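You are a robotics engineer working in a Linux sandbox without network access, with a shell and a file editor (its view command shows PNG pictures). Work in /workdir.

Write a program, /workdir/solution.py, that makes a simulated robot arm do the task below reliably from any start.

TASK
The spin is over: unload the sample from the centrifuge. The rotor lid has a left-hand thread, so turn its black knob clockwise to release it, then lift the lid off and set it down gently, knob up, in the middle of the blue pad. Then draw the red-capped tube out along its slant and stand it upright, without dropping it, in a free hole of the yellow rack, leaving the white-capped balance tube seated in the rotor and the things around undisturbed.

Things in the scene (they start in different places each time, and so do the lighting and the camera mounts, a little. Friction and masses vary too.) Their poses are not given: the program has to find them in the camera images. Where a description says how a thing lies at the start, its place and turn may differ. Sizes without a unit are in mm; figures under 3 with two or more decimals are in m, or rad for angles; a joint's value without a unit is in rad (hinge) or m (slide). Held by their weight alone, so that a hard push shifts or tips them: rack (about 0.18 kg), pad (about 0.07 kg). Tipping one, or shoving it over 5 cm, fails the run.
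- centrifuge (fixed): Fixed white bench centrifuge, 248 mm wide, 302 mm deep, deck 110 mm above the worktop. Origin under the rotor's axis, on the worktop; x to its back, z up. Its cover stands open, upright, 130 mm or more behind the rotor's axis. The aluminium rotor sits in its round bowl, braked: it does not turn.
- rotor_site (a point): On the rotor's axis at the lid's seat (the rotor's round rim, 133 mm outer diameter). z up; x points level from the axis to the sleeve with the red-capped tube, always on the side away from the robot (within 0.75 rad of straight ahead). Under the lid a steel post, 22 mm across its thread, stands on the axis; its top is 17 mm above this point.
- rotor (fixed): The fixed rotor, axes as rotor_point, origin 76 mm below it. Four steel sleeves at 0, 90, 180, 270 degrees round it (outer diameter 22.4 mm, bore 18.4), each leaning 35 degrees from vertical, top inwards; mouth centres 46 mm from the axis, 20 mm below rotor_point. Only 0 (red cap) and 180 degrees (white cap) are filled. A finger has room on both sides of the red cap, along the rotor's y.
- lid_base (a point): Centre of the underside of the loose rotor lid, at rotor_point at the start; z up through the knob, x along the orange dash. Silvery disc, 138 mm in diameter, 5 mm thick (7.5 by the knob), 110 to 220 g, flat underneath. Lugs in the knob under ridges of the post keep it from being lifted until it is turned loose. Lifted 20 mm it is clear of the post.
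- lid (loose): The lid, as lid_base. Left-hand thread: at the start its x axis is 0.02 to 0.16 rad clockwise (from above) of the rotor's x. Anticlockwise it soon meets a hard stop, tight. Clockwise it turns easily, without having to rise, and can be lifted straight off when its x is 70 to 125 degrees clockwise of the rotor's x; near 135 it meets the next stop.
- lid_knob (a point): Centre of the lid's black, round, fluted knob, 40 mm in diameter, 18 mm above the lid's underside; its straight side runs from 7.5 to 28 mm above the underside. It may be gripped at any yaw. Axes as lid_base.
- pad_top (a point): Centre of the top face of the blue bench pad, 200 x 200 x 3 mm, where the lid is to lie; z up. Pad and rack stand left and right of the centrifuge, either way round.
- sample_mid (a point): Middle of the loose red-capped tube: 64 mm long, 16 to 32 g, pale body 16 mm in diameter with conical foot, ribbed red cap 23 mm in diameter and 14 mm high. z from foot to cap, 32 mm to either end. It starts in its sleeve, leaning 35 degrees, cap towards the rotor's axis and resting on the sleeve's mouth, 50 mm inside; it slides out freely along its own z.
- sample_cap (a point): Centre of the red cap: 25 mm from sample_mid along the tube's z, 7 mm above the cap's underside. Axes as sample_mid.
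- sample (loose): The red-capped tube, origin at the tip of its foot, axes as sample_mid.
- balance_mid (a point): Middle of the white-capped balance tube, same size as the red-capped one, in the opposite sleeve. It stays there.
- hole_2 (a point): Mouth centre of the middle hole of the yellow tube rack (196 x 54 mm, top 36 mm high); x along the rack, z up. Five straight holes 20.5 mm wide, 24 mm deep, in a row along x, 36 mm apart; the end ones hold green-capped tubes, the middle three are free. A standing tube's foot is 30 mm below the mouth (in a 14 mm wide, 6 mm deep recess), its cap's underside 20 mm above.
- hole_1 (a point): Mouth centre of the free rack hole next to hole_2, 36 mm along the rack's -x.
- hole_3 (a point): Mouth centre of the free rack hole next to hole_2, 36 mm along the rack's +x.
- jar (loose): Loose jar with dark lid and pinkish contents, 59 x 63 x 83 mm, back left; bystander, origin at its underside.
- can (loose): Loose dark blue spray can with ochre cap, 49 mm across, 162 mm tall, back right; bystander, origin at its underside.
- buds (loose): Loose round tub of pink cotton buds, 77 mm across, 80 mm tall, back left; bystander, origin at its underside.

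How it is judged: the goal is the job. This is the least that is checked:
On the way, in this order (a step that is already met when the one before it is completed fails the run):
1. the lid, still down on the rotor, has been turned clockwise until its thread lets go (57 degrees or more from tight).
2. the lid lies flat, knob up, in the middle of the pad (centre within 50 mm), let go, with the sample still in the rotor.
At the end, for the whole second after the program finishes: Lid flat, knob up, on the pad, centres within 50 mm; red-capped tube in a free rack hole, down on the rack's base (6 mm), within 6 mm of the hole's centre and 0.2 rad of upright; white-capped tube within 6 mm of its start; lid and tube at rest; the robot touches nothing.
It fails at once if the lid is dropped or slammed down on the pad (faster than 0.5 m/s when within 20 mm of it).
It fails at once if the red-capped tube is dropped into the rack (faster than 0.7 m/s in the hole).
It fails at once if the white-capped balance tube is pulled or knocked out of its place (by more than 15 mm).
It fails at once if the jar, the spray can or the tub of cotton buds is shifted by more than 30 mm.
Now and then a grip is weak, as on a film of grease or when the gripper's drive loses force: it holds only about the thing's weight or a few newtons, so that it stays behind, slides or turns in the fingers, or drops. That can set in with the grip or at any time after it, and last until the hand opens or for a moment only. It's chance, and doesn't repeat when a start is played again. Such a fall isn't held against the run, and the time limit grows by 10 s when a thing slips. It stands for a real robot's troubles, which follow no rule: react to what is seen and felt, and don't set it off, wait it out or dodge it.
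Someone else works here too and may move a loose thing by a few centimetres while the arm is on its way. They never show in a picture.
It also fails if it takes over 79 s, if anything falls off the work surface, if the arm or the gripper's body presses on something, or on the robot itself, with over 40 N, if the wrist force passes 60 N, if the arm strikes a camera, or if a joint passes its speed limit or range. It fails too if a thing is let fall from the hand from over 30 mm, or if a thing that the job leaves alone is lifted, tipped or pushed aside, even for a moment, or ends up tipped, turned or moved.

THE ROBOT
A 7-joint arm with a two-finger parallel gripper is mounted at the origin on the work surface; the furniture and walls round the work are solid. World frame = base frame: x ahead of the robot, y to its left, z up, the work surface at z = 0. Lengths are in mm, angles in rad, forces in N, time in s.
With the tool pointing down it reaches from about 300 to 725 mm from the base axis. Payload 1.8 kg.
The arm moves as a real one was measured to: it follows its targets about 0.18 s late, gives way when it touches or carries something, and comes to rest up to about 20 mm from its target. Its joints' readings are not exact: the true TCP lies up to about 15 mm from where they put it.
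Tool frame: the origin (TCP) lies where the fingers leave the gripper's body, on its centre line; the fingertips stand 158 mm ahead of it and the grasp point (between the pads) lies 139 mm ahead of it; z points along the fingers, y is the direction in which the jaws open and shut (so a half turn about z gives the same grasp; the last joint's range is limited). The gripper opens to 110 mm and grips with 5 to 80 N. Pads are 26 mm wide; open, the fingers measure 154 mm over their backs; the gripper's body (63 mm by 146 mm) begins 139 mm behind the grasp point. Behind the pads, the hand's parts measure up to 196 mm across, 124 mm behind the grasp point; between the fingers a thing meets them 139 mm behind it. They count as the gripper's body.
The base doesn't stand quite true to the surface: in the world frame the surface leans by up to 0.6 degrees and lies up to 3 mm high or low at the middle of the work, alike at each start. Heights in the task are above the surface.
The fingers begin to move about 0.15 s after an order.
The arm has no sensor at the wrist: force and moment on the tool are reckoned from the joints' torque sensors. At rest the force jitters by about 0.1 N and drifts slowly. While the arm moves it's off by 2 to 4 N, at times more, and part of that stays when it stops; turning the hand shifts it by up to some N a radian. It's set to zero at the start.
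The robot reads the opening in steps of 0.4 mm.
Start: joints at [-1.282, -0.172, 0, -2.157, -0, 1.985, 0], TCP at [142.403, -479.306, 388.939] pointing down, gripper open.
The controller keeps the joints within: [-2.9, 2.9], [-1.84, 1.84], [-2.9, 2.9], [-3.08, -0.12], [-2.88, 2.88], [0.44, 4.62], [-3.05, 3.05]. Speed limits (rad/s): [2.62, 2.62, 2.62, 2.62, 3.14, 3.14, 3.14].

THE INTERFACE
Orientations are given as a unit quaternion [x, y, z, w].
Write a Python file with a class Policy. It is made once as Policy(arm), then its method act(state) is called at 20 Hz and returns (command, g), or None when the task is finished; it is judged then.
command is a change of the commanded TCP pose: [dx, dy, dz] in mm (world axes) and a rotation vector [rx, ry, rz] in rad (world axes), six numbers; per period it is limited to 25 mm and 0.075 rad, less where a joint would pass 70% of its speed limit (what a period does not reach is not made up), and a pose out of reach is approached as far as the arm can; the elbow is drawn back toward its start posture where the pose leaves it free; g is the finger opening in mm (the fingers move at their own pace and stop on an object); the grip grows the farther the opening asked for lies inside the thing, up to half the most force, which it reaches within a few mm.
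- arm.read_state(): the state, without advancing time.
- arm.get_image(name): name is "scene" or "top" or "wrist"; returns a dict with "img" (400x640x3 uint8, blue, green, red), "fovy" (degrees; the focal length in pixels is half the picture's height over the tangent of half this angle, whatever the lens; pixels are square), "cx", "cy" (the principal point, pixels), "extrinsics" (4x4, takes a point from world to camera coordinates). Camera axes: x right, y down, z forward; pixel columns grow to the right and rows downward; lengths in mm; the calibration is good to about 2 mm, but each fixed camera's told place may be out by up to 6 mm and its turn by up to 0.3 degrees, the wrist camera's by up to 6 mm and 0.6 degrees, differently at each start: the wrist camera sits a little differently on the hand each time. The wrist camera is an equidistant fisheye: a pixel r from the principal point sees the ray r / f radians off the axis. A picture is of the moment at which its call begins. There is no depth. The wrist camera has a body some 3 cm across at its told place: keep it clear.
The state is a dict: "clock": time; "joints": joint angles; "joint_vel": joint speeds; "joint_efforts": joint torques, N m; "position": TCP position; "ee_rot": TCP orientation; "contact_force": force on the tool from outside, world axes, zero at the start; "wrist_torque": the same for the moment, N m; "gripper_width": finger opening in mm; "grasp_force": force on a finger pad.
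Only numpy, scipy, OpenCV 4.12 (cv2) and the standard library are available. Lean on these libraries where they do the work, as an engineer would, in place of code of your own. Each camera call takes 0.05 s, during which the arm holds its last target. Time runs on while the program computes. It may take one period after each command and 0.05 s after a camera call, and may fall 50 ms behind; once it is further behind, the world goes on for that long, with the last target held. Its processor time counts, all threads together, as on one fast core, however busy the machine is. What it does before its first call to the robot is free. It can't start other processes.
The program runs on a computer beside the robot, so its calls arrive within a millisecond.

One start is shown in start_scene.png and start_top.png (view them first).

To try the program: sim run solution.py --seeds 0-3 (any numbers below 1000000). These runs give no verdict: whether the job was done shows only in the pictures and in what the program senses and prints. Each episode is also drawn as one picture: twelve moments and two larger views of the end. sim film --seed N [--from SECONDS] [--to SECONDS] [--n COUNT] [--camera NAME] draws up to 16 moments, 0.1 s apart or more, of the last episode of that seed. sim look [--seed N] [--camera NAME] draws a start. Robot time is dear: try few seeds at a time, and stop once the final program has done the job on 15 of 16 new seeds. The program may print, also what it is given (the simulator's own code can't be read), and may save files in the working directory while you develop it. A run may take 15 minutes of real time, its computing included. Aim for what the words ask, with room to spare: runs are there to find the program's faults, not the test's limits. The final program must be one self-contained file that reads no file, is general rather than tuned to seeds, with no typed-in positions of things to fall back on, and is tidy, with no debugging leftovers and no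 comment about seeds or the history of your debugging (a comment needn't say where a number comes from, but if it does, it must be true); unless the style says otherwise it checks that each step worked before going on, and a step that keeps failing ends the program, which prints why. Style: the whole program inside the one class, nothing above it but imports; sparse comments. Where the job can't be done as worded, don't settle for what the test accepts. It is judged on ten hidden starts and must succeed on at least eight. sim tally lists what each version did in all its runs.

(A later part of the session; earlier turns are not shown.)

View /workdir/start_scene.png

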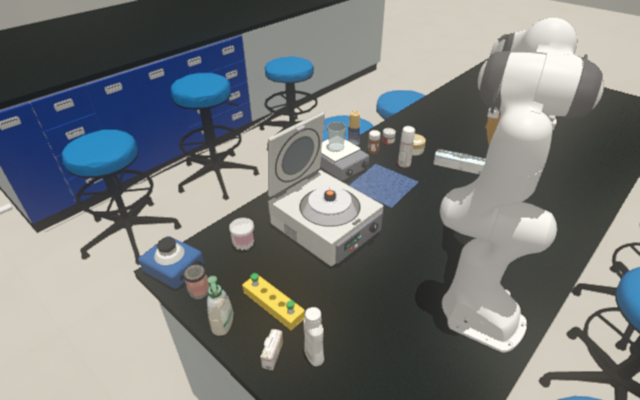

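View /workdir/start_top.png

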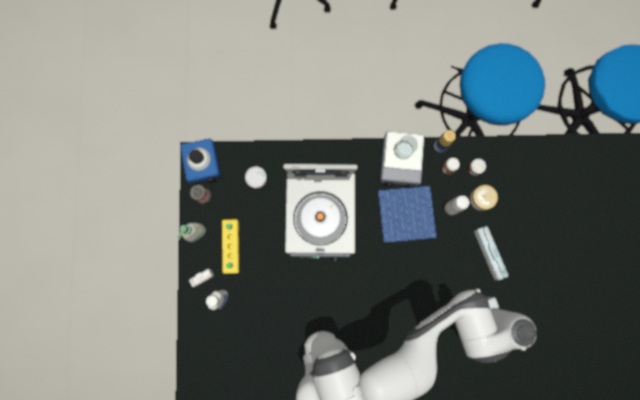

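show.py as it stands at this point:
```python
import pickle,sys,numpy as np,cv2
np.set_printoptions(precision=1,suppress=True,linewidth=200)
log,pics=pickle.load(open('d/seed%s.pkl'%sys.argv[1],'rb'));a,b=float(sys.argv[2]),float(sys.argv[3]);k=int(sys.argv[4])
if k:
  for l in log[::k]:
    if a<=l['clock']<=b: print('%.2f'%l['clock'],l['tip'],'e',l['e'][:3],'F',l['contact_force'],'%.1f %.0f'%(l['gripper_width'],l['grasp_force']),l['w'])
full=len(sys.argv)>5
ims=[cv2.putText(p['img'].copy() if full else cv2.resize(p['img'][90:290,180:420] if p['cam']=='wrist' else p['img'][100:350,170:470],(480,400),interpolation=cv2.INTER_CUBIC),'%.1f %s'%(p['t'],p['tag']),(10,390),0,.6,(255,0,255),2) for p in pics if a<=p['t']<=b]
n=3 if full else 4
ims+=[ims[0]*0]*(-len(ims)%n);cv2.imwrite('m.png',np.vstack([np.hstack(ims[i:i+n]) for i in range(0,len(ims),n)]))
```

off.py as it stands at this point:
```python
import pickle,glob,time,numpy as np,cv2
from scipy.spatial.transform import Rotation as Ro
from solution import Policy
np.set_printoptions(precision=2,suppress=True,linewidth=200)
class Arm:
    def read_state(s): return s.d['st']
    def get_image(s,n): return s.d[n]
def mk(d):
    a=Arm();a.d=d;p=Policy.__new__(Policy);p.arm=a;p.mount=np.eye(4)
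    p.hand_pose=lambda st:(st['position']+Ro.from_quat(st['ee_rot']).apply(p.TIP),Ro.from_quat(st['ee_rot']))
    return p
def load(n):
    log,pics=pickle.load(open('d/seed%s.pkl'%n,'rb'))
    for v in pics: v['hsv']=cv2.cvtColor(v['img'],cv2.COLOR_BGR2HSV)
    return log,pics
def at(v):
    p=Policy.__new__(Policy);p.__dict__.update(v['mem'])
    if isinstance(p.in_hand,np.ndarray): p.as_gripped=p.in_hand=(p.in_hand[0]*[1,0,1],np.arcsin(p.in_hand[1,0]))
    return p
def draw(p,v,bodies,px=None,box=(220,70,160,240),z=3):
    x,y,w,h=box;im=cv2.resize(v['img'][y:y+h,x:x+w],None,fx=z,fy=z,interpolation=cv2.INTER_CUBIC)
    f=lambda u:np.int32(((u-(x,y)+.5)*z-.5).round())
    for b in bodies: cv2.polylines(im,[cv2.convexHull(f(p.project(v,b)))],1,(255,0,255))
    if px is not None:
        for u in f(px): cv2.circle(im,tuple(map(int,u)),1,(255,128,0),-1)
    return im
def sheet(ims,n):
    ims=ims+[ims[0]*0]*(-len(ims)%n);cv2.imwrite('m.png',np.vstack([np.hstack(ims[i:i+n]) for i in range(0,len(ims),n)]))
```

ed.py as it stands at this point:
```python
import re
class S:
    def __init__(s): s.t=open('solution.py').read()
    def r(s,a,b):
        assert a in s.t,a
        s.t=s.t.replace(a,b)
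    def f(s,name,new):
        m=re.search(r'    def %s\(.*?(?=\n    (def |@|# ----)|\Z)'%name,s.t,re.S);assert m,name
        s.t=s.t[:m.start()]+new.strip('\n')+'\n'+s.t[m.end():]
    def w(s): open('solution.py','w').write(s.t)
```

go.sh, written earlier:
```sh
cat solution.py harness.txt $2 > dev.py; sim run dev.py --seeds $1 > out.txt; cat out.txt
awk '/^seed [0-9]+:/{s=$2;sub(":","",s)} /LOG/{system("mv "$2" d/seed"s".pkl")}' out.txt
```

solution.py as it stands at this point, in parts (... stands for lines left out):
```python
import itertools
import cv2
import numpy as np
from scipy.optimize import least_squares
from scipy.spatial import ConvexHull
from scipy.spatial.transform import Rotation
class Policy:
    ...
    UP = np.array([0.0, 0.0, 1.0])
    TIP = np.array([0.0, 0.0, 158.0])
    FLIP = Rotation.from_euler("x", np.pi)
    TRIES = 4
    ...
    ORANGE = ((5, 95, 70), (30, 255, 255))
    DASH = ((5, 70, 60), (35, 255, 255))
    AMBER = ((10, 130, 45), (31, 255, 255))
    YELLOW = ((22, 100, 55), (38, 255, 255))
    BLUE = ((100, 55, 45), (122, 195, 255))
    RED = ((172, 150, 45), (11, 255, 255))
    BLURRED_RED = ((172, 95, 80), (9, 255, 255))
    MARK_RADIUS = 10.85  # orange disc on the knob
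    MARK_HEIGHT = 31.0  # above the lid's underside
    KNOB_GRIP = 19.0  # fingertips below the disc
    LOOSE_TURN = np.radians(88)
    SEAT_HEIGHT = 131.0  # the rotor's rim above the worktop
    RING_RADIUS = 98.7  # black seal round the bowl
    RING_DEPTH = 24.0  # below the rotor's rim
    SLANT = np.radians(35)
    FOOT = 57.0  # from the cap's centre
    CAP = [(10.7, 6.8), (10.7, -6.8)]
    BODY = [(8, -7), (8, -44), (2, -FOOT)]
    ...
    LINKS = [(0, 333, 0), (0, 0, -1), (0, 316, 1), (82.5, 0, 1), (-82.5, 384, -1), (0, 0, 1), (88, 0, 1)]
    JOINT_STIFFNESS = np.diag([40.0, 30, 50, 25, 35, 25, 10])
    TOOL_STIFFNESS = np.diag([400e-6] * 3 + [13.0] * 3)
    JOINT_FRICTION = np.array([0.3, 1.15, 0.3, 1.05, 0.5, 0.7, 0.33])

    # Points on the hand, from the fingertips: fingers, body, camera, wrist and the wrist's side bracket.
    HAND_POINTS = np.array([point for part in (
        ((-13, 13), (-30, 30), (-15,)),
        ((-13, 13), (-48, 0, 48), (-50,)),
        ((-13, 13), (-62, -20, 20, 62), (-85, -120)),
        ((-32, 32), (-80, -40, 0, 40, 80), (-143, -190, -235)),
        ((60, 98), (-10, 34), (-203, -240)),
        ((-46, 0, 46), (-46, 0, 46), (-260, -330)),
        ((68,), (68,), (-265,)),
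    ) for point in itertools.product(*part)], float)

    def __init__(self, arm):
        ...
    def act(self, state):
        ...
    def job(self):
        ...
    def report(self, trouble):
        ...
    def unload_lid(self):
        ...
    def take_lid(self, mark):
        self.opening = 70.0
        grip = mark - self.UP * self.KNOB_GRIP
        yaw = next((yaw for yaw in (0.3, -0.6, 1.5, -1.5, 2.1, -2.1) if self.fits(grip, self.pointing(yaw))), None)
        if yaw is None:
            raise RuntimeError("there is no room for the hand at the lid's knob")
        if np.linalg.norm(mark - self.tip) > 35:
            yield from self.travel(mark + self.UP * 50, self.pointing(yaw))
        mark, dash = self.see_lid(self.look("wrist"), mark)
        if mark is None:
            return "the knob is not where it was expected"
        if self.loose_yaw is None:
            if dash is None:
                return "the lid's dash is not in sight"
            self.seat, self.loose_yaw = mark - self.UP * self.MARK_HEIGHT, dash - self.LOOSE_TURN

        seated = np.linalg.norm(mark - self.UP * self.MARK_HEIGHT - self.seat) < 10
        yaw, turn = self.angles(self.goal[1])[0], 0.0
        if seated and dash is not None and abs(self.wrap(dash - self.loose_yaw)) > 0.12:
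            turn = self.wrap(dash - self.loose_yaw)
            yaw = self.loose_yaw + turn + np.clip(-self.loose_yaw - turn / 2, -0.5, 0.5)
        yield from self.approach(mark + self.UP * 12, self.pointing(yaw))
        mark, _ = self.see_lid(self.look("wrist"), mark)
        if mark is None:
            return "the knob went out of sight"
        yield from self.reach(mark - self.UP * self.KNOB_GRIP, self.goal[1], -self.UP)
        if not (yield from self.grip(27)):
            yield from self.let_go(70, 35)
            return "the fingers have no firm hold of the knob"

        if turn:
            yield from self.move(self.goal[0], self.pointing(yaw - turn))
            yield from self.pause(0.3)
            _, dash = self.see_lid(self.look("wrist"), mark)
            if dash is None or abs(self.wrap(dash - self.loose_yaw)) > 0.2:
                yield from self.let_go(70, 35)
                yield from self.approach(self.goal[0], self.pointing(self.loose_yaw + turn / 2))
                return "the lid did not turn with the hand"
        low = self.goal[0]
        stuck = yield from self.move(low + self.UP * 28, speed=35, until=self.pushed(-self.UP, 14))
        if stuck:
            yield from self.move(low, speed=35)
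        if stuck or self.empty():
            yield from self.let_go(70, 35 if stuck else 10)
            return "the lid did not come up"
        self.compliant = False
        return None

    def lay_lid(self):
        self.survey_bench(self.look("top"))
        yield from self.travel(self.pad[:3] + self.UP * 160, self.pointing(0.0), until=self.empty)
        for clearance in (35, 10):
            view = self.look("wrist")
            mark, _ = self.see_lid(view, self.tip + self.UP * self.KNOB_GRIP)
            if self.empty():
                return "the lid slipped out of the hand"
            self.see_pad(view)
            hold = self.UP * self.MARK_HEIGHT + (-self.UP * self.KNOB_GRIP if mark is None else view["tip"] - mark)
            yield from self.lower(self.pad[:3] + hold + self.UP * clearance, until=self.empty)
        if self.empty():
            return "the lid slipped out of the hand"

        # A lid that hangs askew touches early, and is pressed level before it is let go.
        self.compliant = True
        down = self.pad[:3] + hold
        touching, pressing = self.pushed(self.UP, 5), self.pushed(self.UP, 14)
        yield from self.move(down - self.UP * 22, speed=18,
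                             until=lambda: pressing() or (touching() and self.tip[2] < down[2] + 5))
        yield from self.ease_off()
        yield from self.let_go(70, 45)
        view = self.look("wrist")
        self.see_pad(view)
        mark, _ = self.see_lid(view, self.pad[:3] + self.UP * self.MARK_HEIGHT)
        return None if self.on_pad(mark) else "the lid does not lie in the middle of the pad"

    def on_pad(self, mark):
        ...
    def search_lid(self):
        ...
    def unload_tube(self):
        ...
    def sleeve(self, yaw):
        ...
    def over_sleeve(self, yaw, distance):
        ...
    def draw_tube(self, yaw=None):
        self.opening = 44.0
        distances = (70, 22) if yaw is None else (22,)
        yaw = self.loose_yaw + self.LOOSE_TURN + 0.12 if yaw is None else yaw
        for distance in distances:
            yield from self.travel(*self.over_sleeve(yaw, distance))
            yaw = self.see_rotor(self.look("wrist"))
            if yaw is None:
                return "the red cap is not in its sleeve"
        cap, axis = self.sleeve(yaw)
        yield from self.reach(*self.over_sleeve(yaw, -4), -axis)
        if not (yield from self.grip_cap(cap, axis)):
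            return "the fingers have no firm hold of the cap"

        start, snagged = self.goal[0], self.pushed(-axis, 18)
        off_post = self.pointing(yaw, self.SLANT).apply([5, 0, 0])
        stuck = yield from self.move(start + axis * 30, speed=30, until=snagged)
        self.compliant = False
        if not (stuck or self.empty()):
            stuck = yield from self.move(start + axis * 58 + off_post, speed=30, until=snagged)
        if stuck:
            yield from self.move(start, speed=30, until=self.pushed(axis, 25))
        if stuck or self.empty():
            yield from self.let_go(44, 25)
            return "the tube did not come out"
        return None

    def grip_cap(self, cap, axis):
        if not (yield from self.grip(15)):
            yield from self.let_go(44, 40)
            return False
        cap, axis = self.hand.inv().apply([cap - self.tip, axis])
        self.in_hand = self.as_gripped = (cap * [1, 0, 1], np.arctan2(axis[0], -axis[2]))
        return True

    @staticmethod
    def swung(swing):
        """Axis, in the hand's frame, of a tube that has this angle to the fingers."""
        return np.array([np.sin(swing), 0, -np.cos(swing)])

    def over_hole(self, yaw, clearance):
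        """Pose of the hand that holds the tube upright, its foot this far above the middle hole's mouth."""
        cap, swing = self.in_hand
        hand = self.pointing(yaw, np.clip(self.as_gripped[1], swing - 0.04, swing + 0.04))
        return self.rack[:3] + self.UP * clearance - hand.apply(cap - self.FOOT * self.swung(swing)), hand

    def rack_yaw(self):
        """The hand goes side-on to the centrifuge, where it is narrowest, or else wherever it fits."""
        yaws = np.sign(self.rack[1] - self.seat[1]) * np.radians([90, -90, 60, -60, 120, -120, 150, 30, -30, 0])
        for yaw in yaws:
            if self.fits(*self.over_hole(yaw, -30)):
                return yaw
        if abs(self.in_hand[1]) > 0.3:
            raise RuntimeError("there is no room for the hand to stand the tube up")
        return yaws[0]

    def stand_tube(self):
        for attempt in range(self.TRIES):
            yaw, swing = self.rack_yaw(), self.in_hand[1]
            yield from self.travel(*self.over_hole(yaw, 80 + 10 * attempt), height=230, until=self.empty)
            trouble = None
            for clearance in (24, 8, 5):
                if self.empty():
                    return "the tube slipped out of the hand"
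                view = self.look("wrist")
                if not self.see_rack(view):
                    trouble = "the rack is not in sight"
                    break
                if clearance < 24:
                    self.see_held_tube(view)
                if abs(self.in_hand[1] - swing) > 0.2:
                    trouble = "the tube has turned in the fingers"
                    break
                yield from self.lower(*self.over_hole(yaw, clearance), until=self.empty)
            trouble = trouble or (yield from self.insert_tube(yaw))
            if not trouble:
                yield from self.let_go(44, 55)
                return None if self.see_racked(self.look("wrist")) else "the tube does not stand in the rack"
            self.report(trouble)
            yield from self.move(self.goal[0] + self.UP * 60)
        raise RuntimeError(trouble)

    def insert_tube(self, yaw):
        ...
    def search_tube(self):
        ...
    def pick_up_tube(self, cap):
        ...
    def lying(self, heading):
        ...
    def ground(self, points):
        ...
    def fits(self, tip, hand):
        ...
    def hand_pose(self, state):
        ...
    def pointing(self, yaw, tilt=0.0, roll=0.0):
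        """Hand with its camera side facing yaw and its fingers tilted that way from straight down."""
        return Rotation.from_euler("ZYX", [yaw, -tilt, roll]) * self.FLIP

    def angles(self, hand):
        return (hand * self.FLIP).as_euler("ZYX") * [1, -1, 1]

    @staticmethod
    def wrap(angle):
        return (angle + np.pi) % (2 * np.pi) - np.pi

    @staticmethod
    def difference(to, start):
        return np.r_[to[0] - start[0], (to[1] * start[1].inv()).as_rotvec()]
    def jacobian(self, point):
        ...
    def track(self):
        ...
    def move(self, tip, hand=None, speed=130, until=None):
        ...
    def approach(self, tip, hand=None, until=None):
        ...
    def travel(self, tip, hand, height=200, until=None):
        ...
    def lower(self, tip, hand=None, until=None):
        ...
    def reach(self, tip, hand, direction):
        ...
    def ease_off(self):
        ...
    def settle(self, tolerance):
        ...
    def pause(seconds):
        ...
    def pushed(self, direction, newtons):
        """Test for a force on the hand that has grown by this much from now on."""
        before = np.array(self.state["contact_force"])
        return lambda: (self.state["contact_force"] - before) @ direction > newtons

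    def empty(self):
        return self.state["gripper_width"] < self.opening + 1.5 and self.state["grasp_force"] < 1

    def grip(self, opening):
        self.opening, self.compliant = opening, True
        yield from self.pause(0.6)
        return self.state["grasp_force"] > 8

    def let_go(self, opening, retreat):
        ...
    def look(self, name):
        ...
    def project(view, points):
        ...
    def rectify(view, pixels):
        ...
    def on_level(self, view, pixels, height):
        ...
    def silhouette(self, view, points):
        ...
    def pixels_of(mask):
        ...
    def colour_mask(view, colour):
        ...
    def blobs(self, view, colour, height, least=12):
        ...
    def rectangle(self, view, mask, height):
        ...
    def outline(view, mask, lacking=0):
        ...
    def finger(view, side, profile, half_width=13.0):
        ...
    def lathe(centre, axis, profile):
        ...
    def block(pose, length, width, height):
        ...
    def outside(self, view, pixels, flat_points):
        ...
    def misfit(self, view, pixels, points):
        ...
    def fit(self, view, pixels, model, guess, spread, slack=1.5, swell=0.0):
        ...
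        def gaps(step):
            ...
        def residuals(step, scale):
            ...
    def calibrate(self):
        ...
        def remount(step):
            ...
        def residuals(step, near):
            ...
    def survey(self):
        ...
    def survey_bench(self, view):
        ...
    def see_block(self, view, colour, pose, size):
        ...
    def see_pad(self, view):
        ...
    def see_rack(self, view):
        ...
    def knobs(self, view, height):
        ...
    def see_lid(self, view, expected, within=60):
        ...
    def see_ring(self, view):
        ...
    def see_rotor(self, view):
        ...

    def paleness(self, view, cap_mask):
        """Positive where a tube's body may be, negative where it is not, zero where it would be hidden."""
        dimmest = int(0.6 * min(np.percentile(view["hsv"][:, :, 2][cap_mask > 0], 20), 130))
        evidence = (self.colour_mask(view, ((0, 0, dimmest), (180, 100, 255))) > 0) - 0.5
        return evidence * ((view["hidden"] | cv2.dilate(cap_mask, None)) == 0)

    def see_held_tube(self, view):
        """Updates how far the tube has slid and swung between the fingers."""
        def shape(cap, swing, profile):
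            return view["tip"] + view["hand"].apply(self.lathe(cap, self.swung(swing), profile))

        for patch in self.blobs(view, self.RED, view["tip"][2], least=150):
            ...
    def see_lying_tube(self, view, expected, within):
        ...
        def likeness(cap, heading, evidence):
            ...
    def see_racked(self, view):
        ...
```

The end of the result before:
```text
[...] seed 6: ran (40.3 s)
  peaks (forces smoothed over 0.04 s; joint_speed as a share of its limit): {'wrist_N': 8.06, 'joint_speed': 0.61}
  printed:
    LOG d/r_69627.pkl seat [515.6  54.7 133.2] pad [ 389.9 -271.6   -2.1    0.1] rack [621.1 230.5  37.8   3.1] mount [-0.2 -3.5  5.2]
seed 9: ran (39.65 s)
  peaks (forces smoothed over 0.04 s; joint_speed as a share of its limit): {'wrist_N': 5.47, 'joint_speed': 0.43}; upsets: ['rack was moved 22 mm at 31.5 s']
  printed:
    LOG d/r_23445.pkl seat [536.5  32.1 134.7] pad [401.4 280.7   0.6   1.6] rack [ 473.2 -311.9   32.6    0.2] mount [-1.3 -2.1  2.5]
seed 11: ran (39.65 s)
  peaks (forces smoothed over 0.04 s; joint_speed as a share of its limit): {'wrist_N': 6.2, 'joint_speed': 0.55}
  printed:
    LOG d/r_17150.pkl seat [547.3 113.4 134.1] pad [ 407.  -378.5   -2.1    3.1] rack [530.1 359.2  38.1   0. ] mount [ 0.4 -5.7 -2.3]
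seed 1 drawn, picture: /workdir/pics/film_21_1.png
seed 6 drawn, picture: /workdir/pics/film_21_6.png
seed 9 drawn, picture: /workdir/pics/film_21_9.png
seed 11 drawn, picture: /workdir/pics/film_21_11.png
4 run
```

```bash
cd /workdir; python3 show.py 1 24.3 26.2 1;python3 show.py 1 28 44 8; cat > t8.py <<'E'
from off import *
import sys
ims=[]
for n in sys.argv[1:]:
    log,pics=load(n)
    for k in ('take_lid','lay_lid','draw','stand'):
        L=[l for l in log if k in l['w'] and l['g']<40 and 'grip' not in l['w']]
        if L:print(n,k,'w',np.percentile([l['gripper_width'] for l in L],[0,50,100]),'f',np.percentile([l['grasp_force'] for l in L],[0,50,100]).round())
    for v in [v for v in pics if v['cam']=='wrist' and v['tag'][:5]=='stand'][-4:]:
        p=at(v);ok=p.see_rack(v);c,a=v['hand'].apply([p.in_hand[0],p.swung(p.in_hand[1])]);c=c+v['tip']
        ims.append(draw(p,v,([p.lathe(c,a,p.CAP),p.lathe(c,a,p.BODY)] if v['width']<30 else [])+[p.lathe(p.rack[:3],p.UP,[(10.25,0)])],None,(220,150,160,110)))
    l=[l for l in log if 'insert' in l['w']][-1];print('   depth',l['tip'][2]-p.over_hole(0,0)[0][2],p.in_hand)
sheet(ims,4)
E
python3 t8.py 1 6 9 11
```

View /workdir/m.png

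```text
24.30 [675.  -26.4 129.7] e [ 0.8 -0.5 -1.7] F [-1.4  7.3  2.5] 43.8 0 draw_tube:244/reach:515/move:477
24.35 [676.4 -26.4 127.3] e [ 1.2 -0.4 -1.8] F [-1.2  6.6  2.4] 43.8 0 draw_tube:244/reach:515/move:477
24.40 [677.8 -26.6 124.7] e [ 1.4 -0.2 -1.7] F [-1.2  8.3  1.1] 43.8 0 draw_tube:244/reach:515/move:477
24.45 [679.3 -26.7 122.2] e [ 1.3 -0.1 -1.3] F [-1.2  7.   2. ] 43.8 0 draw_tube:244/reach:515/move:477
24.50 [680.7 -26.7 119.8] e [ 1.1 -0.1 -0.6] F [-0.1  7.8  1.3] 43.8 0 draw_tube:244/reach:515/move:477
24.55 [681.9 -26.7 117.7] e [ 0.7 -0.1  0.3] F [0.5 7.  1.1] 43.8 0 draw_tube:244/reach:517/settle:523/pause:532
24.60 [682.9 -26.6 116.1] e [ 0.1 -0.2  1.2] F [0.9 7.  1.4] 43.8 0 draw_tube:244/reach:517/settle:523/pause:532
24.65 [683.4 -26.5 115. ] e [-0.1 -0.3  1.9] F [1.5 7.3 1.2] 43.8 0 draw_tube:244/reach:517/settle:523/pause:532
24.70 [683.4 -26.5 114.9] e [-0.1 -0.2  2. ] F [1.1 7.7 2.7] 43.8 0 draw_tube:244/reach:517/settle:523/pause:532
24.75 [683.5 -26.5 115.4] e [-0.2 -0.3  1.5] F [0.6 7.7 1.9] 43.8 0 draw_tube:244/reach:517/settle:523/pause:532
24.80 [683.7 -26.4 116.1] e [-0.4 -0.3  0.9] F [-0.1  7.5  2.3] 43.8 0 draw_tube:244/reach:517/settle:523/pause:532
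24.85 [683.9 -26.4 116.7] e [-0.6 -0.4  0.2] F [0.1 6.8 2.3] 43.8 0 draw_tube:244/reach:517/settle:527
24.90 [684.1 -26.4 117.1] e [-0.7 -0.4 -0.2] F [0.5 6.5 2.5] 43.8 0 draw_tube:245/grip_cap:262/grip:544/pause:532
24.95 [684.1 -26.4 117.2] e [-0.8 -0.3 -0.3] F [0.7 6.9 2. ] 43.8 0 draw_tube:245/grip_cap:262/grip:544/pause:532
25.00 [684.  -26.4 117.2] e [-0.7 -0.3 -0.2] F [0.4 6.9 1.9] 43.8 0 draw_tube:245/grip_cap:262/grip:544/pause:532
25.05 [684.  -26.5 117.2] e [-0.7 -0.2 -0.2] F [0.5 6.8 1.9] 43.8 0 draw_tube:245/grip_cap:262/grip:544/pause:532
25.10 [684.  -26.6 117.2] e [-0.7 -0.1 -0.2] F [0.8 7.1 1.9] 34.8 0 draw_tube:245/grip_cap:262/grip:544/pause:532
25.15 [684.  -26.8 117.2] e [-0.7 -0.  -0.2] F [0.7 7.  2.1] 22.3 0 draw_tube:245/grip_cap:262/grip:544/pause:532
25.20 [684.  -26.8 117.2] e [-0.7  0.1 -0.2] F [0.2 6.9 3.2] 17.8 32 draw_tube:245/grip_cap:262/grip:544/pause:532
25.25 [684.  -27.  117.2] e [-0.7  0.3 -0.2] F [0.3 7.9 3.6] 17.4 40 draw_tube:245/grip_cap:262/grip:544/pause:532
25.30 [684.  -27.  117.2] e [-0.7  0.3 -0.2] F [0.5 7.5 3.6] 17.4 40 draw_tube:245/grip_cap:262/grip:544/pause:532
25.35 [684.  -27.  117.2] e [-0.7  0.3 -0.2] F [0.4 7.6 3.6] 17.4 40 draw_tube:245/grip_cap:262/grip:544/pause:532
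25.40 [684.  -27.  117.1] e [-0.7  0.2 -0.2] F [0.4 7.5 2.6] 17.8 9 draw_tube:245/grip_cap:262/grip:544/pause:532
25.45 [684.  -26.9 117.1] e [-0.7  0.2 -0.2] F [0.7 7.5 2.3] 20.0 2 draw_tube:245/grip_cap:262/grip:544/pause:532
25.50 [684.  -26.9 117.1] e [-0.7  0.2 -0.2] F [0.7 7.6 2.3] 20.0 2 draw_tube:245/grip_cap:263/let_go:549/pause:532
25.55 [684.  -26.9 117.1] e [-0.7  0.2 -0.2] F [0.7 7.6 2.2] 20.4 2 draw_tube:245/grip_cap:263/let_go:549/pause:532
25.60 [684.  -26.9 117.1] e [-0.7  0.2 -0.2] F [0.7 7.7 2.4] 20.4 2 draw_tube:245/grip_cap:263/let_go:549/pause:532
25.65 [684.  -26.9 117.1] e [-0.7  0.2 -0.2] F [0.7 7.6 2.3] 20.4 2 draw_tube:245/grip_cap:263/let_go:549/pause:532
25.70 [684.  -27.  117.1] e [-0.7  0.2 -0.2] F [1.1 7.9 2.1] 29.5 0 draw_tube:245/grip_cap:263/let_go:549/pause:532
25.75 [684.  -27.1 117.1] e [-0.7  0.3 -0.2] F [1.1 7.6 2.2] 38.9 0 draw_tube:245/grip_cap:263/let_go:549/pause:532
25.80 [684.  -27.2 117.1] e [-0.7  0.4 -0.1] F [0.9 7.7 2.3] 42.3 0 draw_tube:245/grip_cap:263/let_go:549/pause:532
25.85 [684.  -27.3 117.1] e [-0.7  0.6 -0.1] F [0.9 7.9 2. ] 43.5 0 draw_tube:245/grip_cap:263/let_go:549/pause:532
25.90 [684.  -27.4 117.1] e [-0.7  0.7 -0.1] F [0.5 8.1 2.1] 43.8 0 draw_tube:245/grip_cap:263/let_go:549/pause:532
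25.95 [684.  -27.5 117.1] e [-0.7  0.7 -0.1] F [0.9 8.1 2.1] 43.8 0 draw_tube:245/grip_cap:263/let_go:549/pause:532
26.00 [684.  -27.5 117. ] e [-0.6  0.8 -0.1] F [1.  7.8 2.2] 43.8 0 draw_tube:245/grip_cap:263/let_go:551/move:477
26.05 [684.  -27.6 117. ] e [-0.6  0.8 -0.1] F [1.1 7.6 2. ] 43.8 0 draw_tube:245/grip_cap:263/let_go:551/move:477
26.10 [684.  -27.5 117. ] e [-0.6  0.8 -0.1] F [1.  7.5 1.9] 43.8 0 draw_tube:245/grip_cap:263/let_go:551/move:477
26.15 [684.  -27.5 117.1] e [-0.7  0.8 -0.2] F [0.5 7.8 1.7] 43.8 0 draw_tube:245/grip_cap:263/let_go:551/move:477
26.20 [684.1 -27.6 117.5] e [-0.9  0.8 -0.4] F [0.8 8.3 1.2] 43.8 0 draw_tube:245/grip_cap:263/let_go:551/move:477
28.20 [666.8 -26.7 136.6] e [ 1.5 -0.5  2.4] F [ 1.4  7.5 -0.1] 43.8 0 draw_tube:239/travel:502/approach:486/settle:523/pause:532
28.65 [667.9 -27.1 138.8] e [ 0.4 -0.2  0.2] F [0.2 5.8 1.2] 43.8 0 draw_tube:244/reach:515/move:477
29.05 [674.8 -27.  127.5] e [ 2.7 -0.2 -2. ] F [1.1 8.1 1.8] 43.8 0 draw_tube:244/reach:515/move:477
29.45 [682.7 -27.  115.6] e [ 0.6 -0.1  1.5] F [-1.1  6.5  2.1] 43.8 0 draw_tube:244/reach:517/settle:523/pause:532
29.85 [683.2 -26.9 117.2] e [ 0.  -0.2 -0.1] F [-0.2  6.8  2.5] 17.8 14 draw_tube:245/grip_cap:262/grip:544/pause:532
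30.25 [683.2 -26.9 117.2] e [ 0.  -0.2 -0.1] F [-0.4  6.8  2.5] 15.5 27 draw_tube:250/move:477
30.65 [682.5 -26.9 121. ] e [-3.3 -0.2  1.9] F [-0.2  8.   0.7] 15.5 27 draw_tube:250/move:477
31.05 [672.5 -26.3 135.9] e [-4.6 -0.6  3.2] F [-0.7  6.1  0.2] 15.5 27 draw_tube:250/move:477
31.45 [667.2 -26.6 142.8] e [-1.5 -0.2 -0.3] F [-0.7  5.8  1.1] 15.5 27 draw_tube:253/move:477
31.85 [661.5 -27.3 156.8] e [-3.2  0.6  1.5] F [-1.7  7.3  2.1] 15.5 27 draw_tube:253/move:477
32.25 [654.4 -27.5 168.5] e [-0.3  0.8 -1. ] F [0.2 6.4 1.3] 15.5 27 stand_tube:293/travel:500/move:477
32.65 [655.  -26.6 193.2] e [-0.9 -0.1  5.5] F [ 0.4  6.3 -0.1] 15.5 27 stand_tube:293/travel:500/move:477
33.05 [654.6 -26.5 232.2] e [-0.5 -0.2 -2.2] F [-0.8  6.3  3. ] 15.5 27 stand_tube:293/travel:500/move:477
33.45 [649.3 -17.  229.2] e [1.4 2.5 0.8] F [-1.1  5.4  0.8] 15.5 27 stand_tube:293/travel:500/move:477
33.85 [622.6  57.9 230.1] e [ 7.   2.7 -0.1] F [ 0.2  4.6 -0.4] 15.5 27 stand_tube:293/travel:500/move:477
34.25 [586.1 181.6 233. ] e [ 7.2  8.2 -3. ] F [1.8 2.8 2. ] 15.5 27 stand_tube:293/travel:500/move:477
34.65 [557.3 307.6 228.4] e [0.9 7.4 1.6] F [ 1.   1.1 -0.5] 15.5 27 stand_tube:293/travel:500/move:477
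35.05 [537.7 378.3 229.4] e [2.  2.7 0.6] F [-0.5  0.6 -0.2] 15.5 27 stand_tube:293/travel:500/move:477
35.45 [537.  387.3 229.1] e [0.4 1.7 0.8] F [-2.3 -1.1  0. ] 15.5 27 stand_tube:293/travel:502/approach:485/move:477
35.85 [537.1 388.3 192.9] e [ 0.3  0.7 -4.6] F [-0.5  1.2 -0.1] 15.5 27 stand_tube:293/travel:502/approach:485/move:477
36.25 [536.7 388.2 166.7] e [0.7 0.8 2.1] F [-2.2 -0.1 -1.2] 15.5 27 stand_tube:293/travel:502/approach:486/settle:523/pause:532
36.70 [540.7 384.8 168.8] e [-0.3  1.9  0.1] F [-1.  -0.5  0. ] 15.5 27 stand_tube:307/lower:507/move:477
37.10 [556.2 373.1 167.6] e [-0.5  2.   1.1] F [-1.2 -0.6  0.2] 15.5 27 stand_tube:307/lower:508/approach:485/move:477
37.50 [554.9 375.5 133.3] e [ 0.9 -0.5 -5. ] F [-0.2  1.  -0.2] 15.5 27 stand_tube:307/lower:508/approach:485/move:477
37.90 [555.  375.4 113.8] e [ 0.8 -0.3  1.3] F [-0.5  1.1 -0.9] 15.5 27 stand_tube:307/lower:508/approach:486/settle:527
38.35 [554.6 374.6 108. ] e [ 0.5 -0.4 -1. ] F [ 1.2 -1.7 -1.2] 15.5 27 stand_tube:307/lower:508/approach:485/move:477
38.80 [554.5 373.7  98. ] e [-0.  -0.2  0.9] F [0.3 0.7 0.3] 15.5 27 stand_tube:307/lower:508/approach:485/move:477
39.20 [552.8 374.   95.5] e [1.3 0.  0.6] F [-0.2  0.9  0.2] 15.5 27 stand_tube:307/lower:508/approach:486/settle:523/pause:532
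39.60 [554.  374.   95.7] e [ 0.1 -0.   0. ] F [-0.7  0.6 -0.3] 15.5 27 stand_tube:308/insert_tube:318/move:477
40.00 [553.4 374.1  89. ] e [ 0.7 -0.1 -0.4] F [-1.4  0.3 -0.8] 15.5 27 stand_tube:308/insert_tube:318/move:477
40.40 [553.9 373.7  73.3] e [ 0.2  0.3 -0.6] F [-1.8  1.5  0.3] 15.5 27 stand_tube:308/insert_tube:318/move:477
40.80 [554.4 375.   58.9] e [-0.3 -0.9 -2.6] F [-1.1  0.8  3. ] 15.5 27 stand_tube:308/insert_tube:319/ease_off:520/move:477
41.20 [554.4 374.9  59.6] e [-0.3 -0.9 -0.4] F [ 0.   0.2 -0.5] 24.9 0 stand_tube:310/let_go:549/pause:532
41.60 [554.5 373.3  58.6] e [-0.4  0.7  0.6] F [-1.6  0.8  0.2] 43.8 0 stand_tube:310/let_go:551/move:477
42.00 [556.1 371.8  75.1] e [-1.9 -0.5  7.7] F [ 0.5  1.8 -0.8] 43.8 0 stand_tube:310/let_go:551/move:477
42.40 [556.4 369.1 114.5] e [-2.1 -1.4 -1.3] F [-0.6  0.4  0.1] 43.8 0 stand_tube:310/let_go:552/pause:532
1 take_lid w [35.15 35.15 35.15] f [40. 40. 40.]
1 lay_lid w [35.15 35.15 35.15] f [40. 40. 40.]
1 draw w [15.5 15.5 15.5] f [27. 27. 27.]
1 stand w [15.5 15.5 15.5] f [27. 27. 27.]
   depth -31.978497168837606 (array([-3.45, -0.  , -3.9 ]), np.float64(-0.06948747078619218))
6 take_lid w [35.15 35.15 35.15] f [40. 40. 40.]
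6 lay_lid w [35.15 35.15 35.15] f [40. 40. 40.]
6 draw w [17.39 17.39 17.39] f [40. 40. 40.]
6 stand w [17.39 17.39 17.39] f [40. 40. 40.]
   depth -30.569066308099394 (array([-3.1 , -0.  , -4.66]), np.float64(-0.0716064944003544))
9 take_lid w [35.15 35.15 35.15] f [40. 40. 40.]
9 lay_lid w [35.15 35.15 35.15] f [40. 40. 40.]
9 draw w [15.5  16.25 16.25] f [18. 18. 21.]
9 stand w [15.5  16.25 16.25] f [18. 18. 25.]
   depth -30.033588787648554 (array([-3.38,  0.  , -3.88]), np.float64(-0.02719114942512199))
11 take_lid w [35.15 35.15 35.15] f [40. 40. 40.]
11 lay_lid w [35.15 35.15 35.15] f [40. 40. 40.]
11 draw w [17.39 17.39 17.39] f [40. 40. 40.]
11 stand w [17.39 17.39 17.39] f [40. 40. 40.]
   depth -30.812880464055 (array([-4.94,  0.  , -4.14]), np.float64(-0.06835182229433295))
Traceback (most recent call last):
  File "/workdir/show.py", line 10, in <module>
    ims+=[ims[0]*0]*(-len(ims)%n);cv2.imwrite('m.png',np.vstack([np.hstack(ims[i:i+n]) for i in range(0,len(ims),n)]))
          ~~~^^^
IndexError: list index out of range
```

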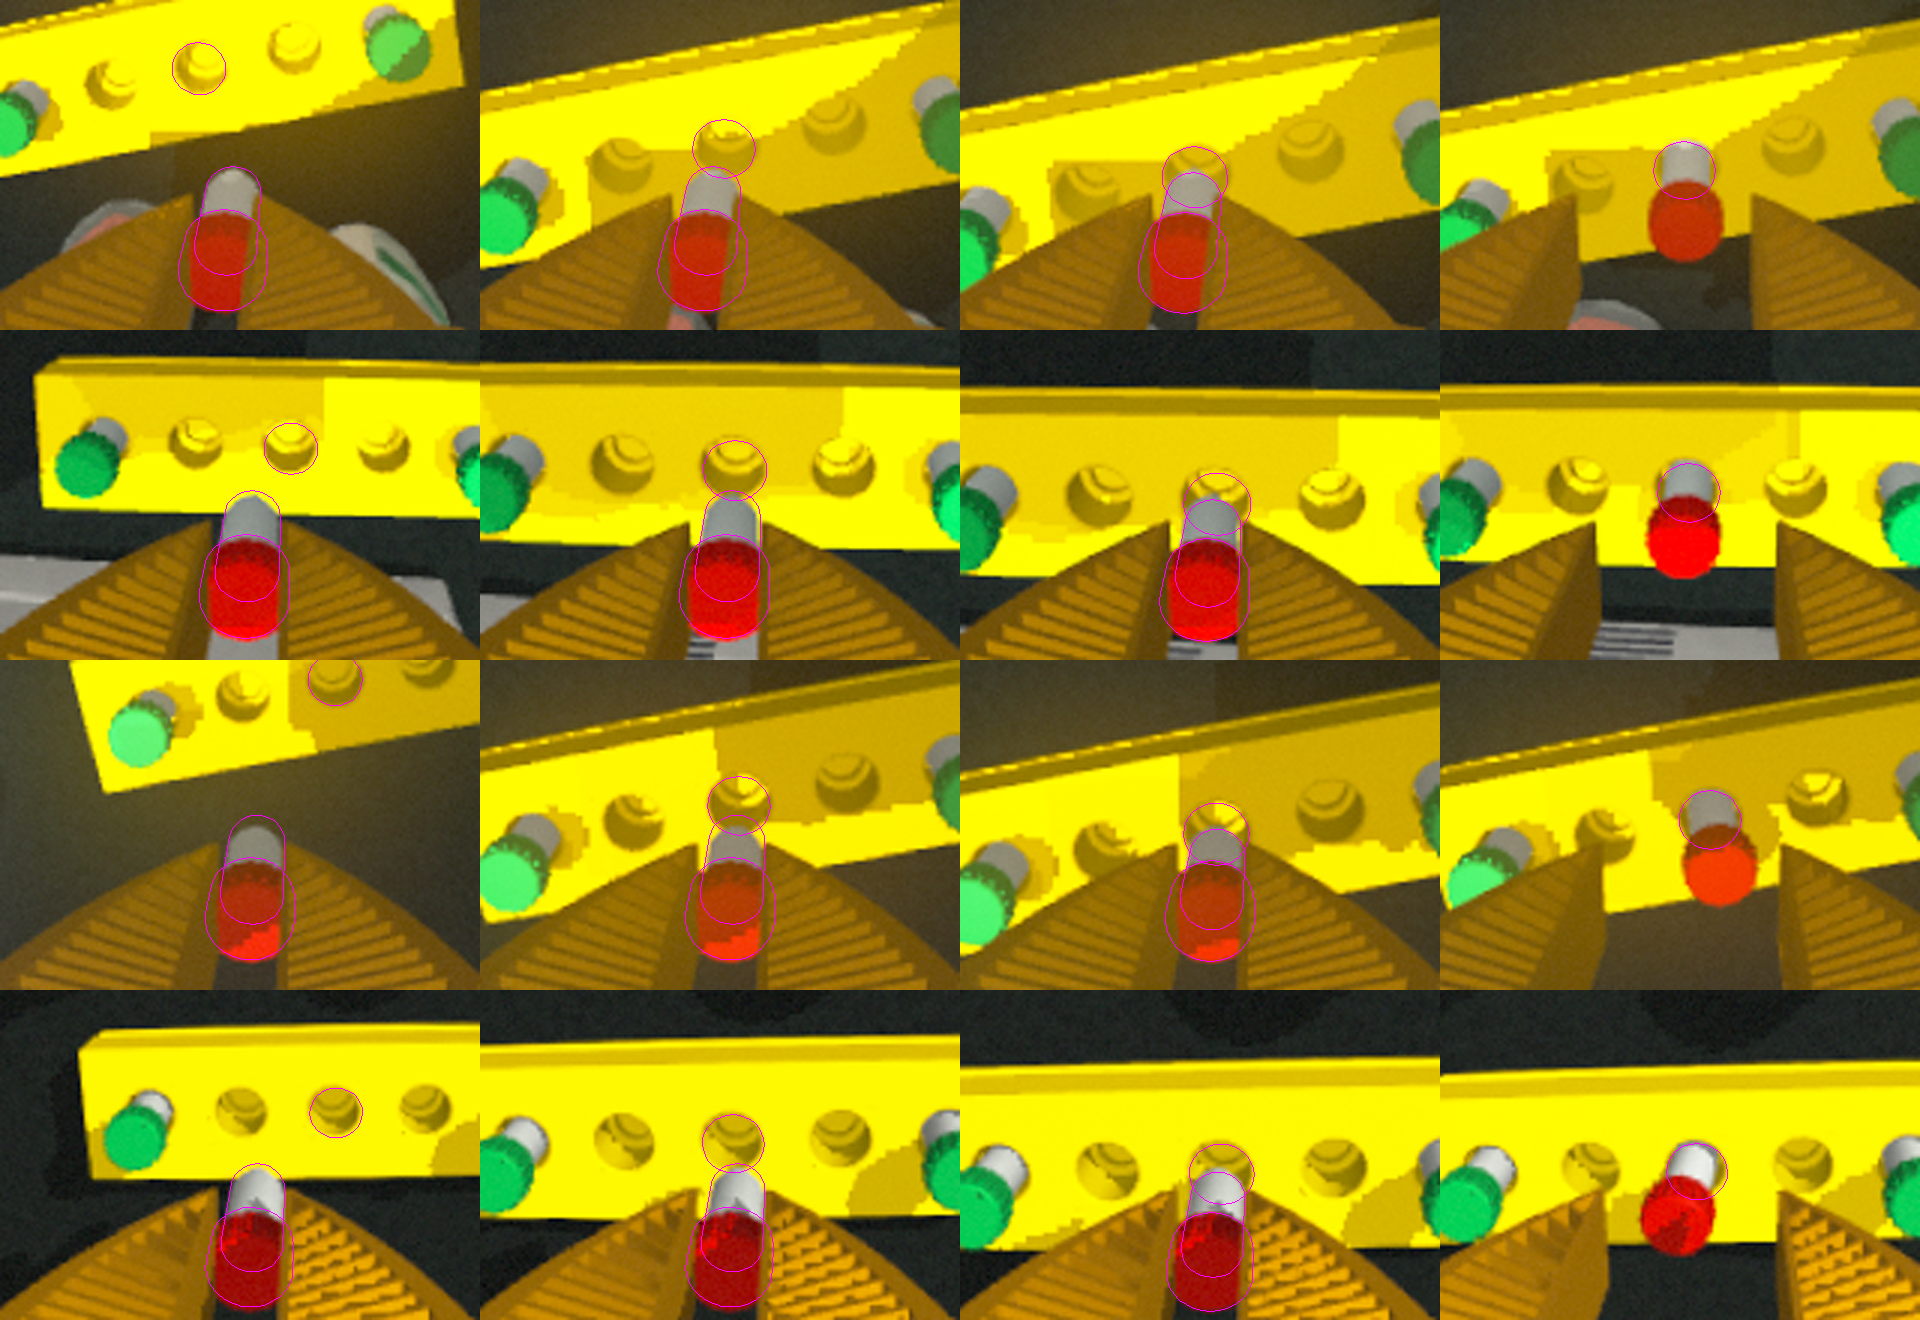

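```bash
cd /workdir; python3 - <<'E'
from ed import *
s=S()
s.r("        ((-32, 32), (-80, -40, 0, 40, 80), (-143, -190, -235)),","        ((-32, 32), (-98, -65, -32, 0, 32, 65, 98), (-143,)),\n        ((-32, 32), (-73, -36, 0, 36, 73), (-190, -235)),")
s.f("fits",'''
    def room(self, tip, hand):
        """Sideways gap between the hand in this pose and the things around; 0 if it does not fit."""
        wrist = tip + hand.apply([0, 0, -348])
        twist = self.angles(hand)[0] - np.arctan2(wrist[1], wrist[0])
        if not 300 < np.linalg.norm(wrist[:2]) < 780 or abs(twist) > 2.6:
            return 0.0
        points = tip + hand.apply(self.HAND_POINTS)
        heights = points[:, 2]
        along, across, _ = np.abs(Rotation.from_euler("z", -self.rack[3]).apply(points - self.rack[:3])).T
        in_rack = (along < 100) & (across < 29) & (heights < 38)
        in_green_tubes = (np.hypot(along - 72, across) < 20) & (heights < 72)
        if np.any(in_rack | in_green_tubes):
            return 0.0
        behind, aside, _ = (points - self.seat).T
        pixels = np.float32(self.project(self.overview, points))[None]
        free = cv2.distanceTransform(~self.clutter, cv2.DIST_L2, 3) * self.overview["origin"][2] / self.overview["f"]
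        to_clutter = cv2.remap(free, pixels, None, cv2.INTER_NEAREST)[0]
        to_deck = np.maximum(np.abs(aside) - 135, np.abs(behind - 25) - 160)
        to_cover = np.maximum(np.abs(aside) - 135, np.abs(behind - 160) - 42)
        gaps = np.r_[to_clutter[heights < 225], to_deck[heights < 110], to_cover[heights < 385]]
        return max(gaps.min(initial=self.AMPLE_ROOM), 0.0)
''')
s.r("    TRIES = 4\n","    TRIES = 4\n    AMPLE_ROOM = 40.0\n")
s.f("rack_yaw",'''
    def rack_yaw(self):
        """The hand goes side-on to the centrifuge, where it is narrowest, unless another way has more room."""
        yaws = np.sign(self.rack[1] - self.seat[1]) * np.radians([90, -90, 60, -60, 120, -120, 150, 30, -30, 0])
        rooms = [self.room(*self.over_hole(yaw, -30)) for yaw in yaws]
        if max(rooms) == 0 and abs(self.in_hand[1]) > 0.3:
            raise RuntimeError("there is no room for the hand to stand the tube up")
        return yaws[np.argmax(rooms)]
''')
s.r("self.fits(","self.room(")
s.r("""        yield from self.travel(self.pad[:3] + self.UP * 160, self.pointing(0.0), until=self.empty)
""","""        hand = max((self.pointing(yaw) for yaw in np.radians([0, -45, -90, 45, 90])),
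                   key=lambda hand: self.room(self.pad[:3] + self.UP * (self.MARK_HEIGHT - self.KNOB_GRIP), hand))
        yield from self.travel(self.pad[:3] + self.UP * 160, hand, until=self.empty)
""")
s.r("""        low = self.goal[0]
        stuck = yield from self.move(low + self.UP * 28, speed=35, until=self.pushed(-self.UP, 14))
        if stuck:
            yield from self.move(low, speed=35)
        if stuck or self.empty():
            yield from self.let_go(70, 35 if stuck else 10)
            return "the lid did not come up"
        self.compliant = False
        return None
""","""        return (yield from self.lift_lid())

    def lift_lid(self):
        low, caught = self.goal[0], self.pushed(-self.UP, 14)
        if not (yield from self.move(low + self.UP * 28, speed=35, until=lambda: caught() or self.slack())):
            view = self.look("wrist")
            mark, _ = self.see_lid(view, self.tip + self.UP * self.KNOB_GRIP)
            if mark is None or mark[2] - view["tip"][2] > self.KNOB_GRIP - 8:
                self.compliant = False
                return None
        if not self.empty():
            yield from self.move(low, speed=35, until=self.pushed(self.UP, 25 if caught() else 10))
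        yield from self.let_go(70, 10 if self.empty() else 35)
        return "the lid did not come up with the hand"
""")
s.r("""        return self.state["grasp_force"] > 8
""","""        return not self.slack()
""")
s.r("""    def grip(self""","""    def slack(self):
        return self.state["grasp_force"] < 7

    def grip(self""")
a=s.t.index("        start, snagged =");b=s.t.index("    @staticmethod\n    def swung")
s.t=s.t[:a]+'''        start, snagged = self.goal[0], self.pushed(-axis, 18)
        off_post = self.pointing(yaw, self.SLANT).apply([5, 0, 0])
        failed = yield from self.move(start + axis * 30, speed=30, until=lambda: snagged() or self.slack())
        if not failed and np.linalg.norm(self.see_held_cap(self.look("wrist"))[0] - self.as_gripped[0]) < 3:
            self.compliant = False
            if not (yield from self.move(start + axis * 58 + off_post, speed=30, until=snagged)):
                return None
        if not self.empty():
            yield from self.move(start, speed=30, until=self.pushed(axis, 28 if snagged() else 10))
        yield from self.let_go(44, 5 if self.empty() else 28)
        return "the tube did not come out with the hand"

    def grip_cap(self, cap, axis):
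        if not (yield from self.grip(14)):
            yield from self.let_go(44, 28)
            return False
        cap, axis = self.hand.inv().apply([cap - self.tip, axis])
        swing = np.arctan2(axis[0], -axis[2])
        self.in_hand = self.as_gripped = (cap * [1, 0, 1], swing)
        self.in_hand = self.as_gripped = (self.see_held_cap(self.look("wrist"), slide=0.1)[0], swing)
        return True

'''+s.t[b:]
s.f("see_held_tube",'''
    def held_shape(self, view, cap, swing, profile):
        return view["tip"] + view["hand"].apply(self.lathe(cap, self.swung(swing), profile))

    def see_held_cap(self, view, slide=0.6):
        """The cap's centre in the hand's frame, and its pixels if it is seen."""
        for patch in self.blobs(view, self.RED, view["tip"][2], least=150):
            if np.linalg.norm(patch["place"] - view["tip"]) < 30:
                cap, _ = self.fit(view, self.outline(view, patch["mask"], lacking=1),
                                  lambda x: self.held_shape(view, x, self.in_hand[1], self.CAP),
                                  self.as_gripped[0], [0.4, 0.05, slide])
                return cap, patch["mask"]
        return self.in_hand[0], None

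    def see_held_tube(self, view):
        """Updates how far the tube has slid and swung between the fingers."""
        cap, mask = self.see_held_cap(view)
        if mask is None:
            return
        evidence, gripped = self.paleness(view, mask), self.as_gripped[1]

        def likeness(swing):
            body = self.silhouette(view, self.held_shape(view, cap, swing, self.BODY))
            return evidence[body > 0].sum() - 40 * abs(swing - gripped)

        self.in_hand = (cap, max(gripped + 0.1 * np.sinh(np.linspace(-3, 3, 61)), key=likeness))
''')
s.r("""            yield from self.travel(*self.over_hole(yaw, 80 + 10 * attempt), height=230, until=self.empty)
""","""            yield from self.travel(*self.over_hole(yaw, 80 + 10 * attempt), height=230, until=self.empty)
""")
s.w()
E
cat > inj.txt <<'E'

_Q=Policy
class Policy(_Q):
    PLAN={'98641':[('turn',.8),('mid',0)],'13588':[('lift',.75),('rack',0)],'73995':[('lid',215),('draw',.5)],'23467':[('lid',70),('deck',0)]}
    todo=None;until=-1;t0=None
    def act(s,st):
        r=super().act(st)
        if r is None: return r
        if s.todo is None: s.todo=list(s.PLAN.get(s.name[4:-4],[]))
        w=s.log[-1]['w'];t=st['clock'];dy=abs(s.tip[1]-s.seat[1])
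        if s.todo and st['grasp_force']>10 and 'grip' not in w:
            k,a=s.todo[0]
            on={'turn':'take_lid' in w,'lift':'lift_lid' in w,'lid':'lay_lid' in w and dy>a,'draw':'draw' in w,'mid':'stand' in w and dy>200,'deck':'stand' in w and dy>75,'rack':'stand' in w and 'lower' in w}[k]
            if on:
                s.t0=s.t0 or t
                if t-s.t0>=(a if a<5 else 0): print('INJECT',k,t);s.until=t+.4;s.todo.pop(0);s.t0=None;s.wide=46 if 'lid' in w else 28
        return (r[0],max(r[1],s.wide)) if t<s.until else r
E
sh go.sh 3,4,5,7 inj.txt; sim tally
```

```text
seed 3: ran (41.86 s, 0.11 s of it while the program computed)
  peaks (forces smoothed over 0.04 s; joint_speed as a share of its limit): {'wrist_N': 6.94, 'joint_speed': 0.43}; upsets: ['pad was moved 25 mm at 17.5 s']
  printed:
    INJECT turn 6.85
    10.7 s: the lid did not turn with the hand.
    INJECT mid 36.4
    37.1 s: the tube slipped out of the hand.
    Stopped: there is no room for the hand at the fallen tube.
    LOG d/r_98641.pkl seat [446.5  61.1 132.7] pad [439.5 377.7   3.7   0.1] rack [ 512.  -405.6   31.8    3.1] mount [ 0.7 -2.   3.5]
seed 4: ran (53.85 s, 0.05 s of it while the program computed)
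  peaks (forces smoothed over 0.04 s; joint_speed as a share of its limit): {'wrist_N': 5.94, 'joint_speed': 0.55}
  printed:
    INJECT lift 8.85
    9.6 s: the lid slipped out of the hand.
    INJECT rack 44.4
    45.1 s: the tube slipped out of the hand.
    Stopped: there is no room for the hand at the fallen tube.
    LOG d/r_13588.pkl seat [460.5 -60.5 132.8] pad [ 520.6 -330.4   -1.4    3. ] rack [404.7 295.6  34.3   3.1] mount [ 1.   0.8 -3.1]
seed 5: ran (37.9 s)
  peaks (forces smoothed over 0.04 s; joint_speed as a share of its limit): {'wrist_N': 17.31, 'joint_speed': 0.44}
  printed:
    INJECT lid 11.25
    11.9 s: the lid slipped out of the hand.
    INJECT draw 19.05
    21.1 s: the tube did not come out with the hand.
    LOG d/r_73995.pkl seat [516.4 -17.8 131.8] pad [468.9 283.   -0.4   1.6] rack [ 458.6 -350.9   33.1    3.1] mount [-0.3  2.7  0.1]
seed 7: ran (52.1 s)
  peaks (forces smoothed over 0.04 s; joint_speed as a share of its limit): {'wrist_N': 4.09, 'joint_speed': 0.54}
  printed:
    INJECT lid 10.9
    11.6 s: the lid slipped out of the hand.
    INJECT deck 39.65
    40.4 s: the tube slipped out of the hand.
    46.9 s: the fallen tube is not where it was expected.
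    Stopped: there is no room for the hand at the fallen tube.
    LOG d/r_23467.pkl seat [487.3  63.5 133. ] pad [ 530.9 -355.4   -1.3    0.1] rack [367.  293.4  35.4   2.9] mount [ 3.  -2.2  2.1]
seed 3 drawn, picture: /workdir/pics/film_25_3.png
seed 4 drawn, picture: /workdir/pics/film_25_4.png
seed 5 drawn, picture: /workdir/pics/film_25_5.png
seed 7 drawn, picture: /workdir/pics/film_25_7.png
4 run
version 1, p0.py: 2 runs, on seeds 0-1; peak wrist force 0 N, highest fall 0 mm, largest shift of a thing to be left alone 0 mm
version 2, p1.py: 1 runs, on seeds 0; peak wrist force 4 N, highest fall 0 mm, largest shift of a thing to be left alone 0 mm
version 3, p2.py: 1 runs, on seeds 1; peak wrist force 1 N, highest fall 0 mm, largest shift of a thing to be left alone 0 mm
version 4, dev.py: 3 runs, on seeds 0-2; peak wrist force 10 N, highest fall 1 mm, largest shift of a thing to be left alone 0 mm
version 5, p2.py: 2 runs, on seeds 0-1; peak wrist force 2 N, highest fall 0 mm, largest shift of a thing to be left alone 0 mm
version 6, dev.py: 8 runs, on seeds 3-10; peak wrist force 30 N, highest fall 36 mm, largest shift of a thing to be left alone 0 mm
version 7, dev.py: 4 runs, on seeds 1,6,9,11; peak wrist force 8 N, highest fall 0 mm, largest shift of a thing to be left alone 0 mm
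version 8, dev.py: 4 runs, on seeds 3-5,7; peak wrist force 17 N, highest fall 143 mm, largest shift of a thing to be left alone 0 mm
The program as it stands hasn't run.
```

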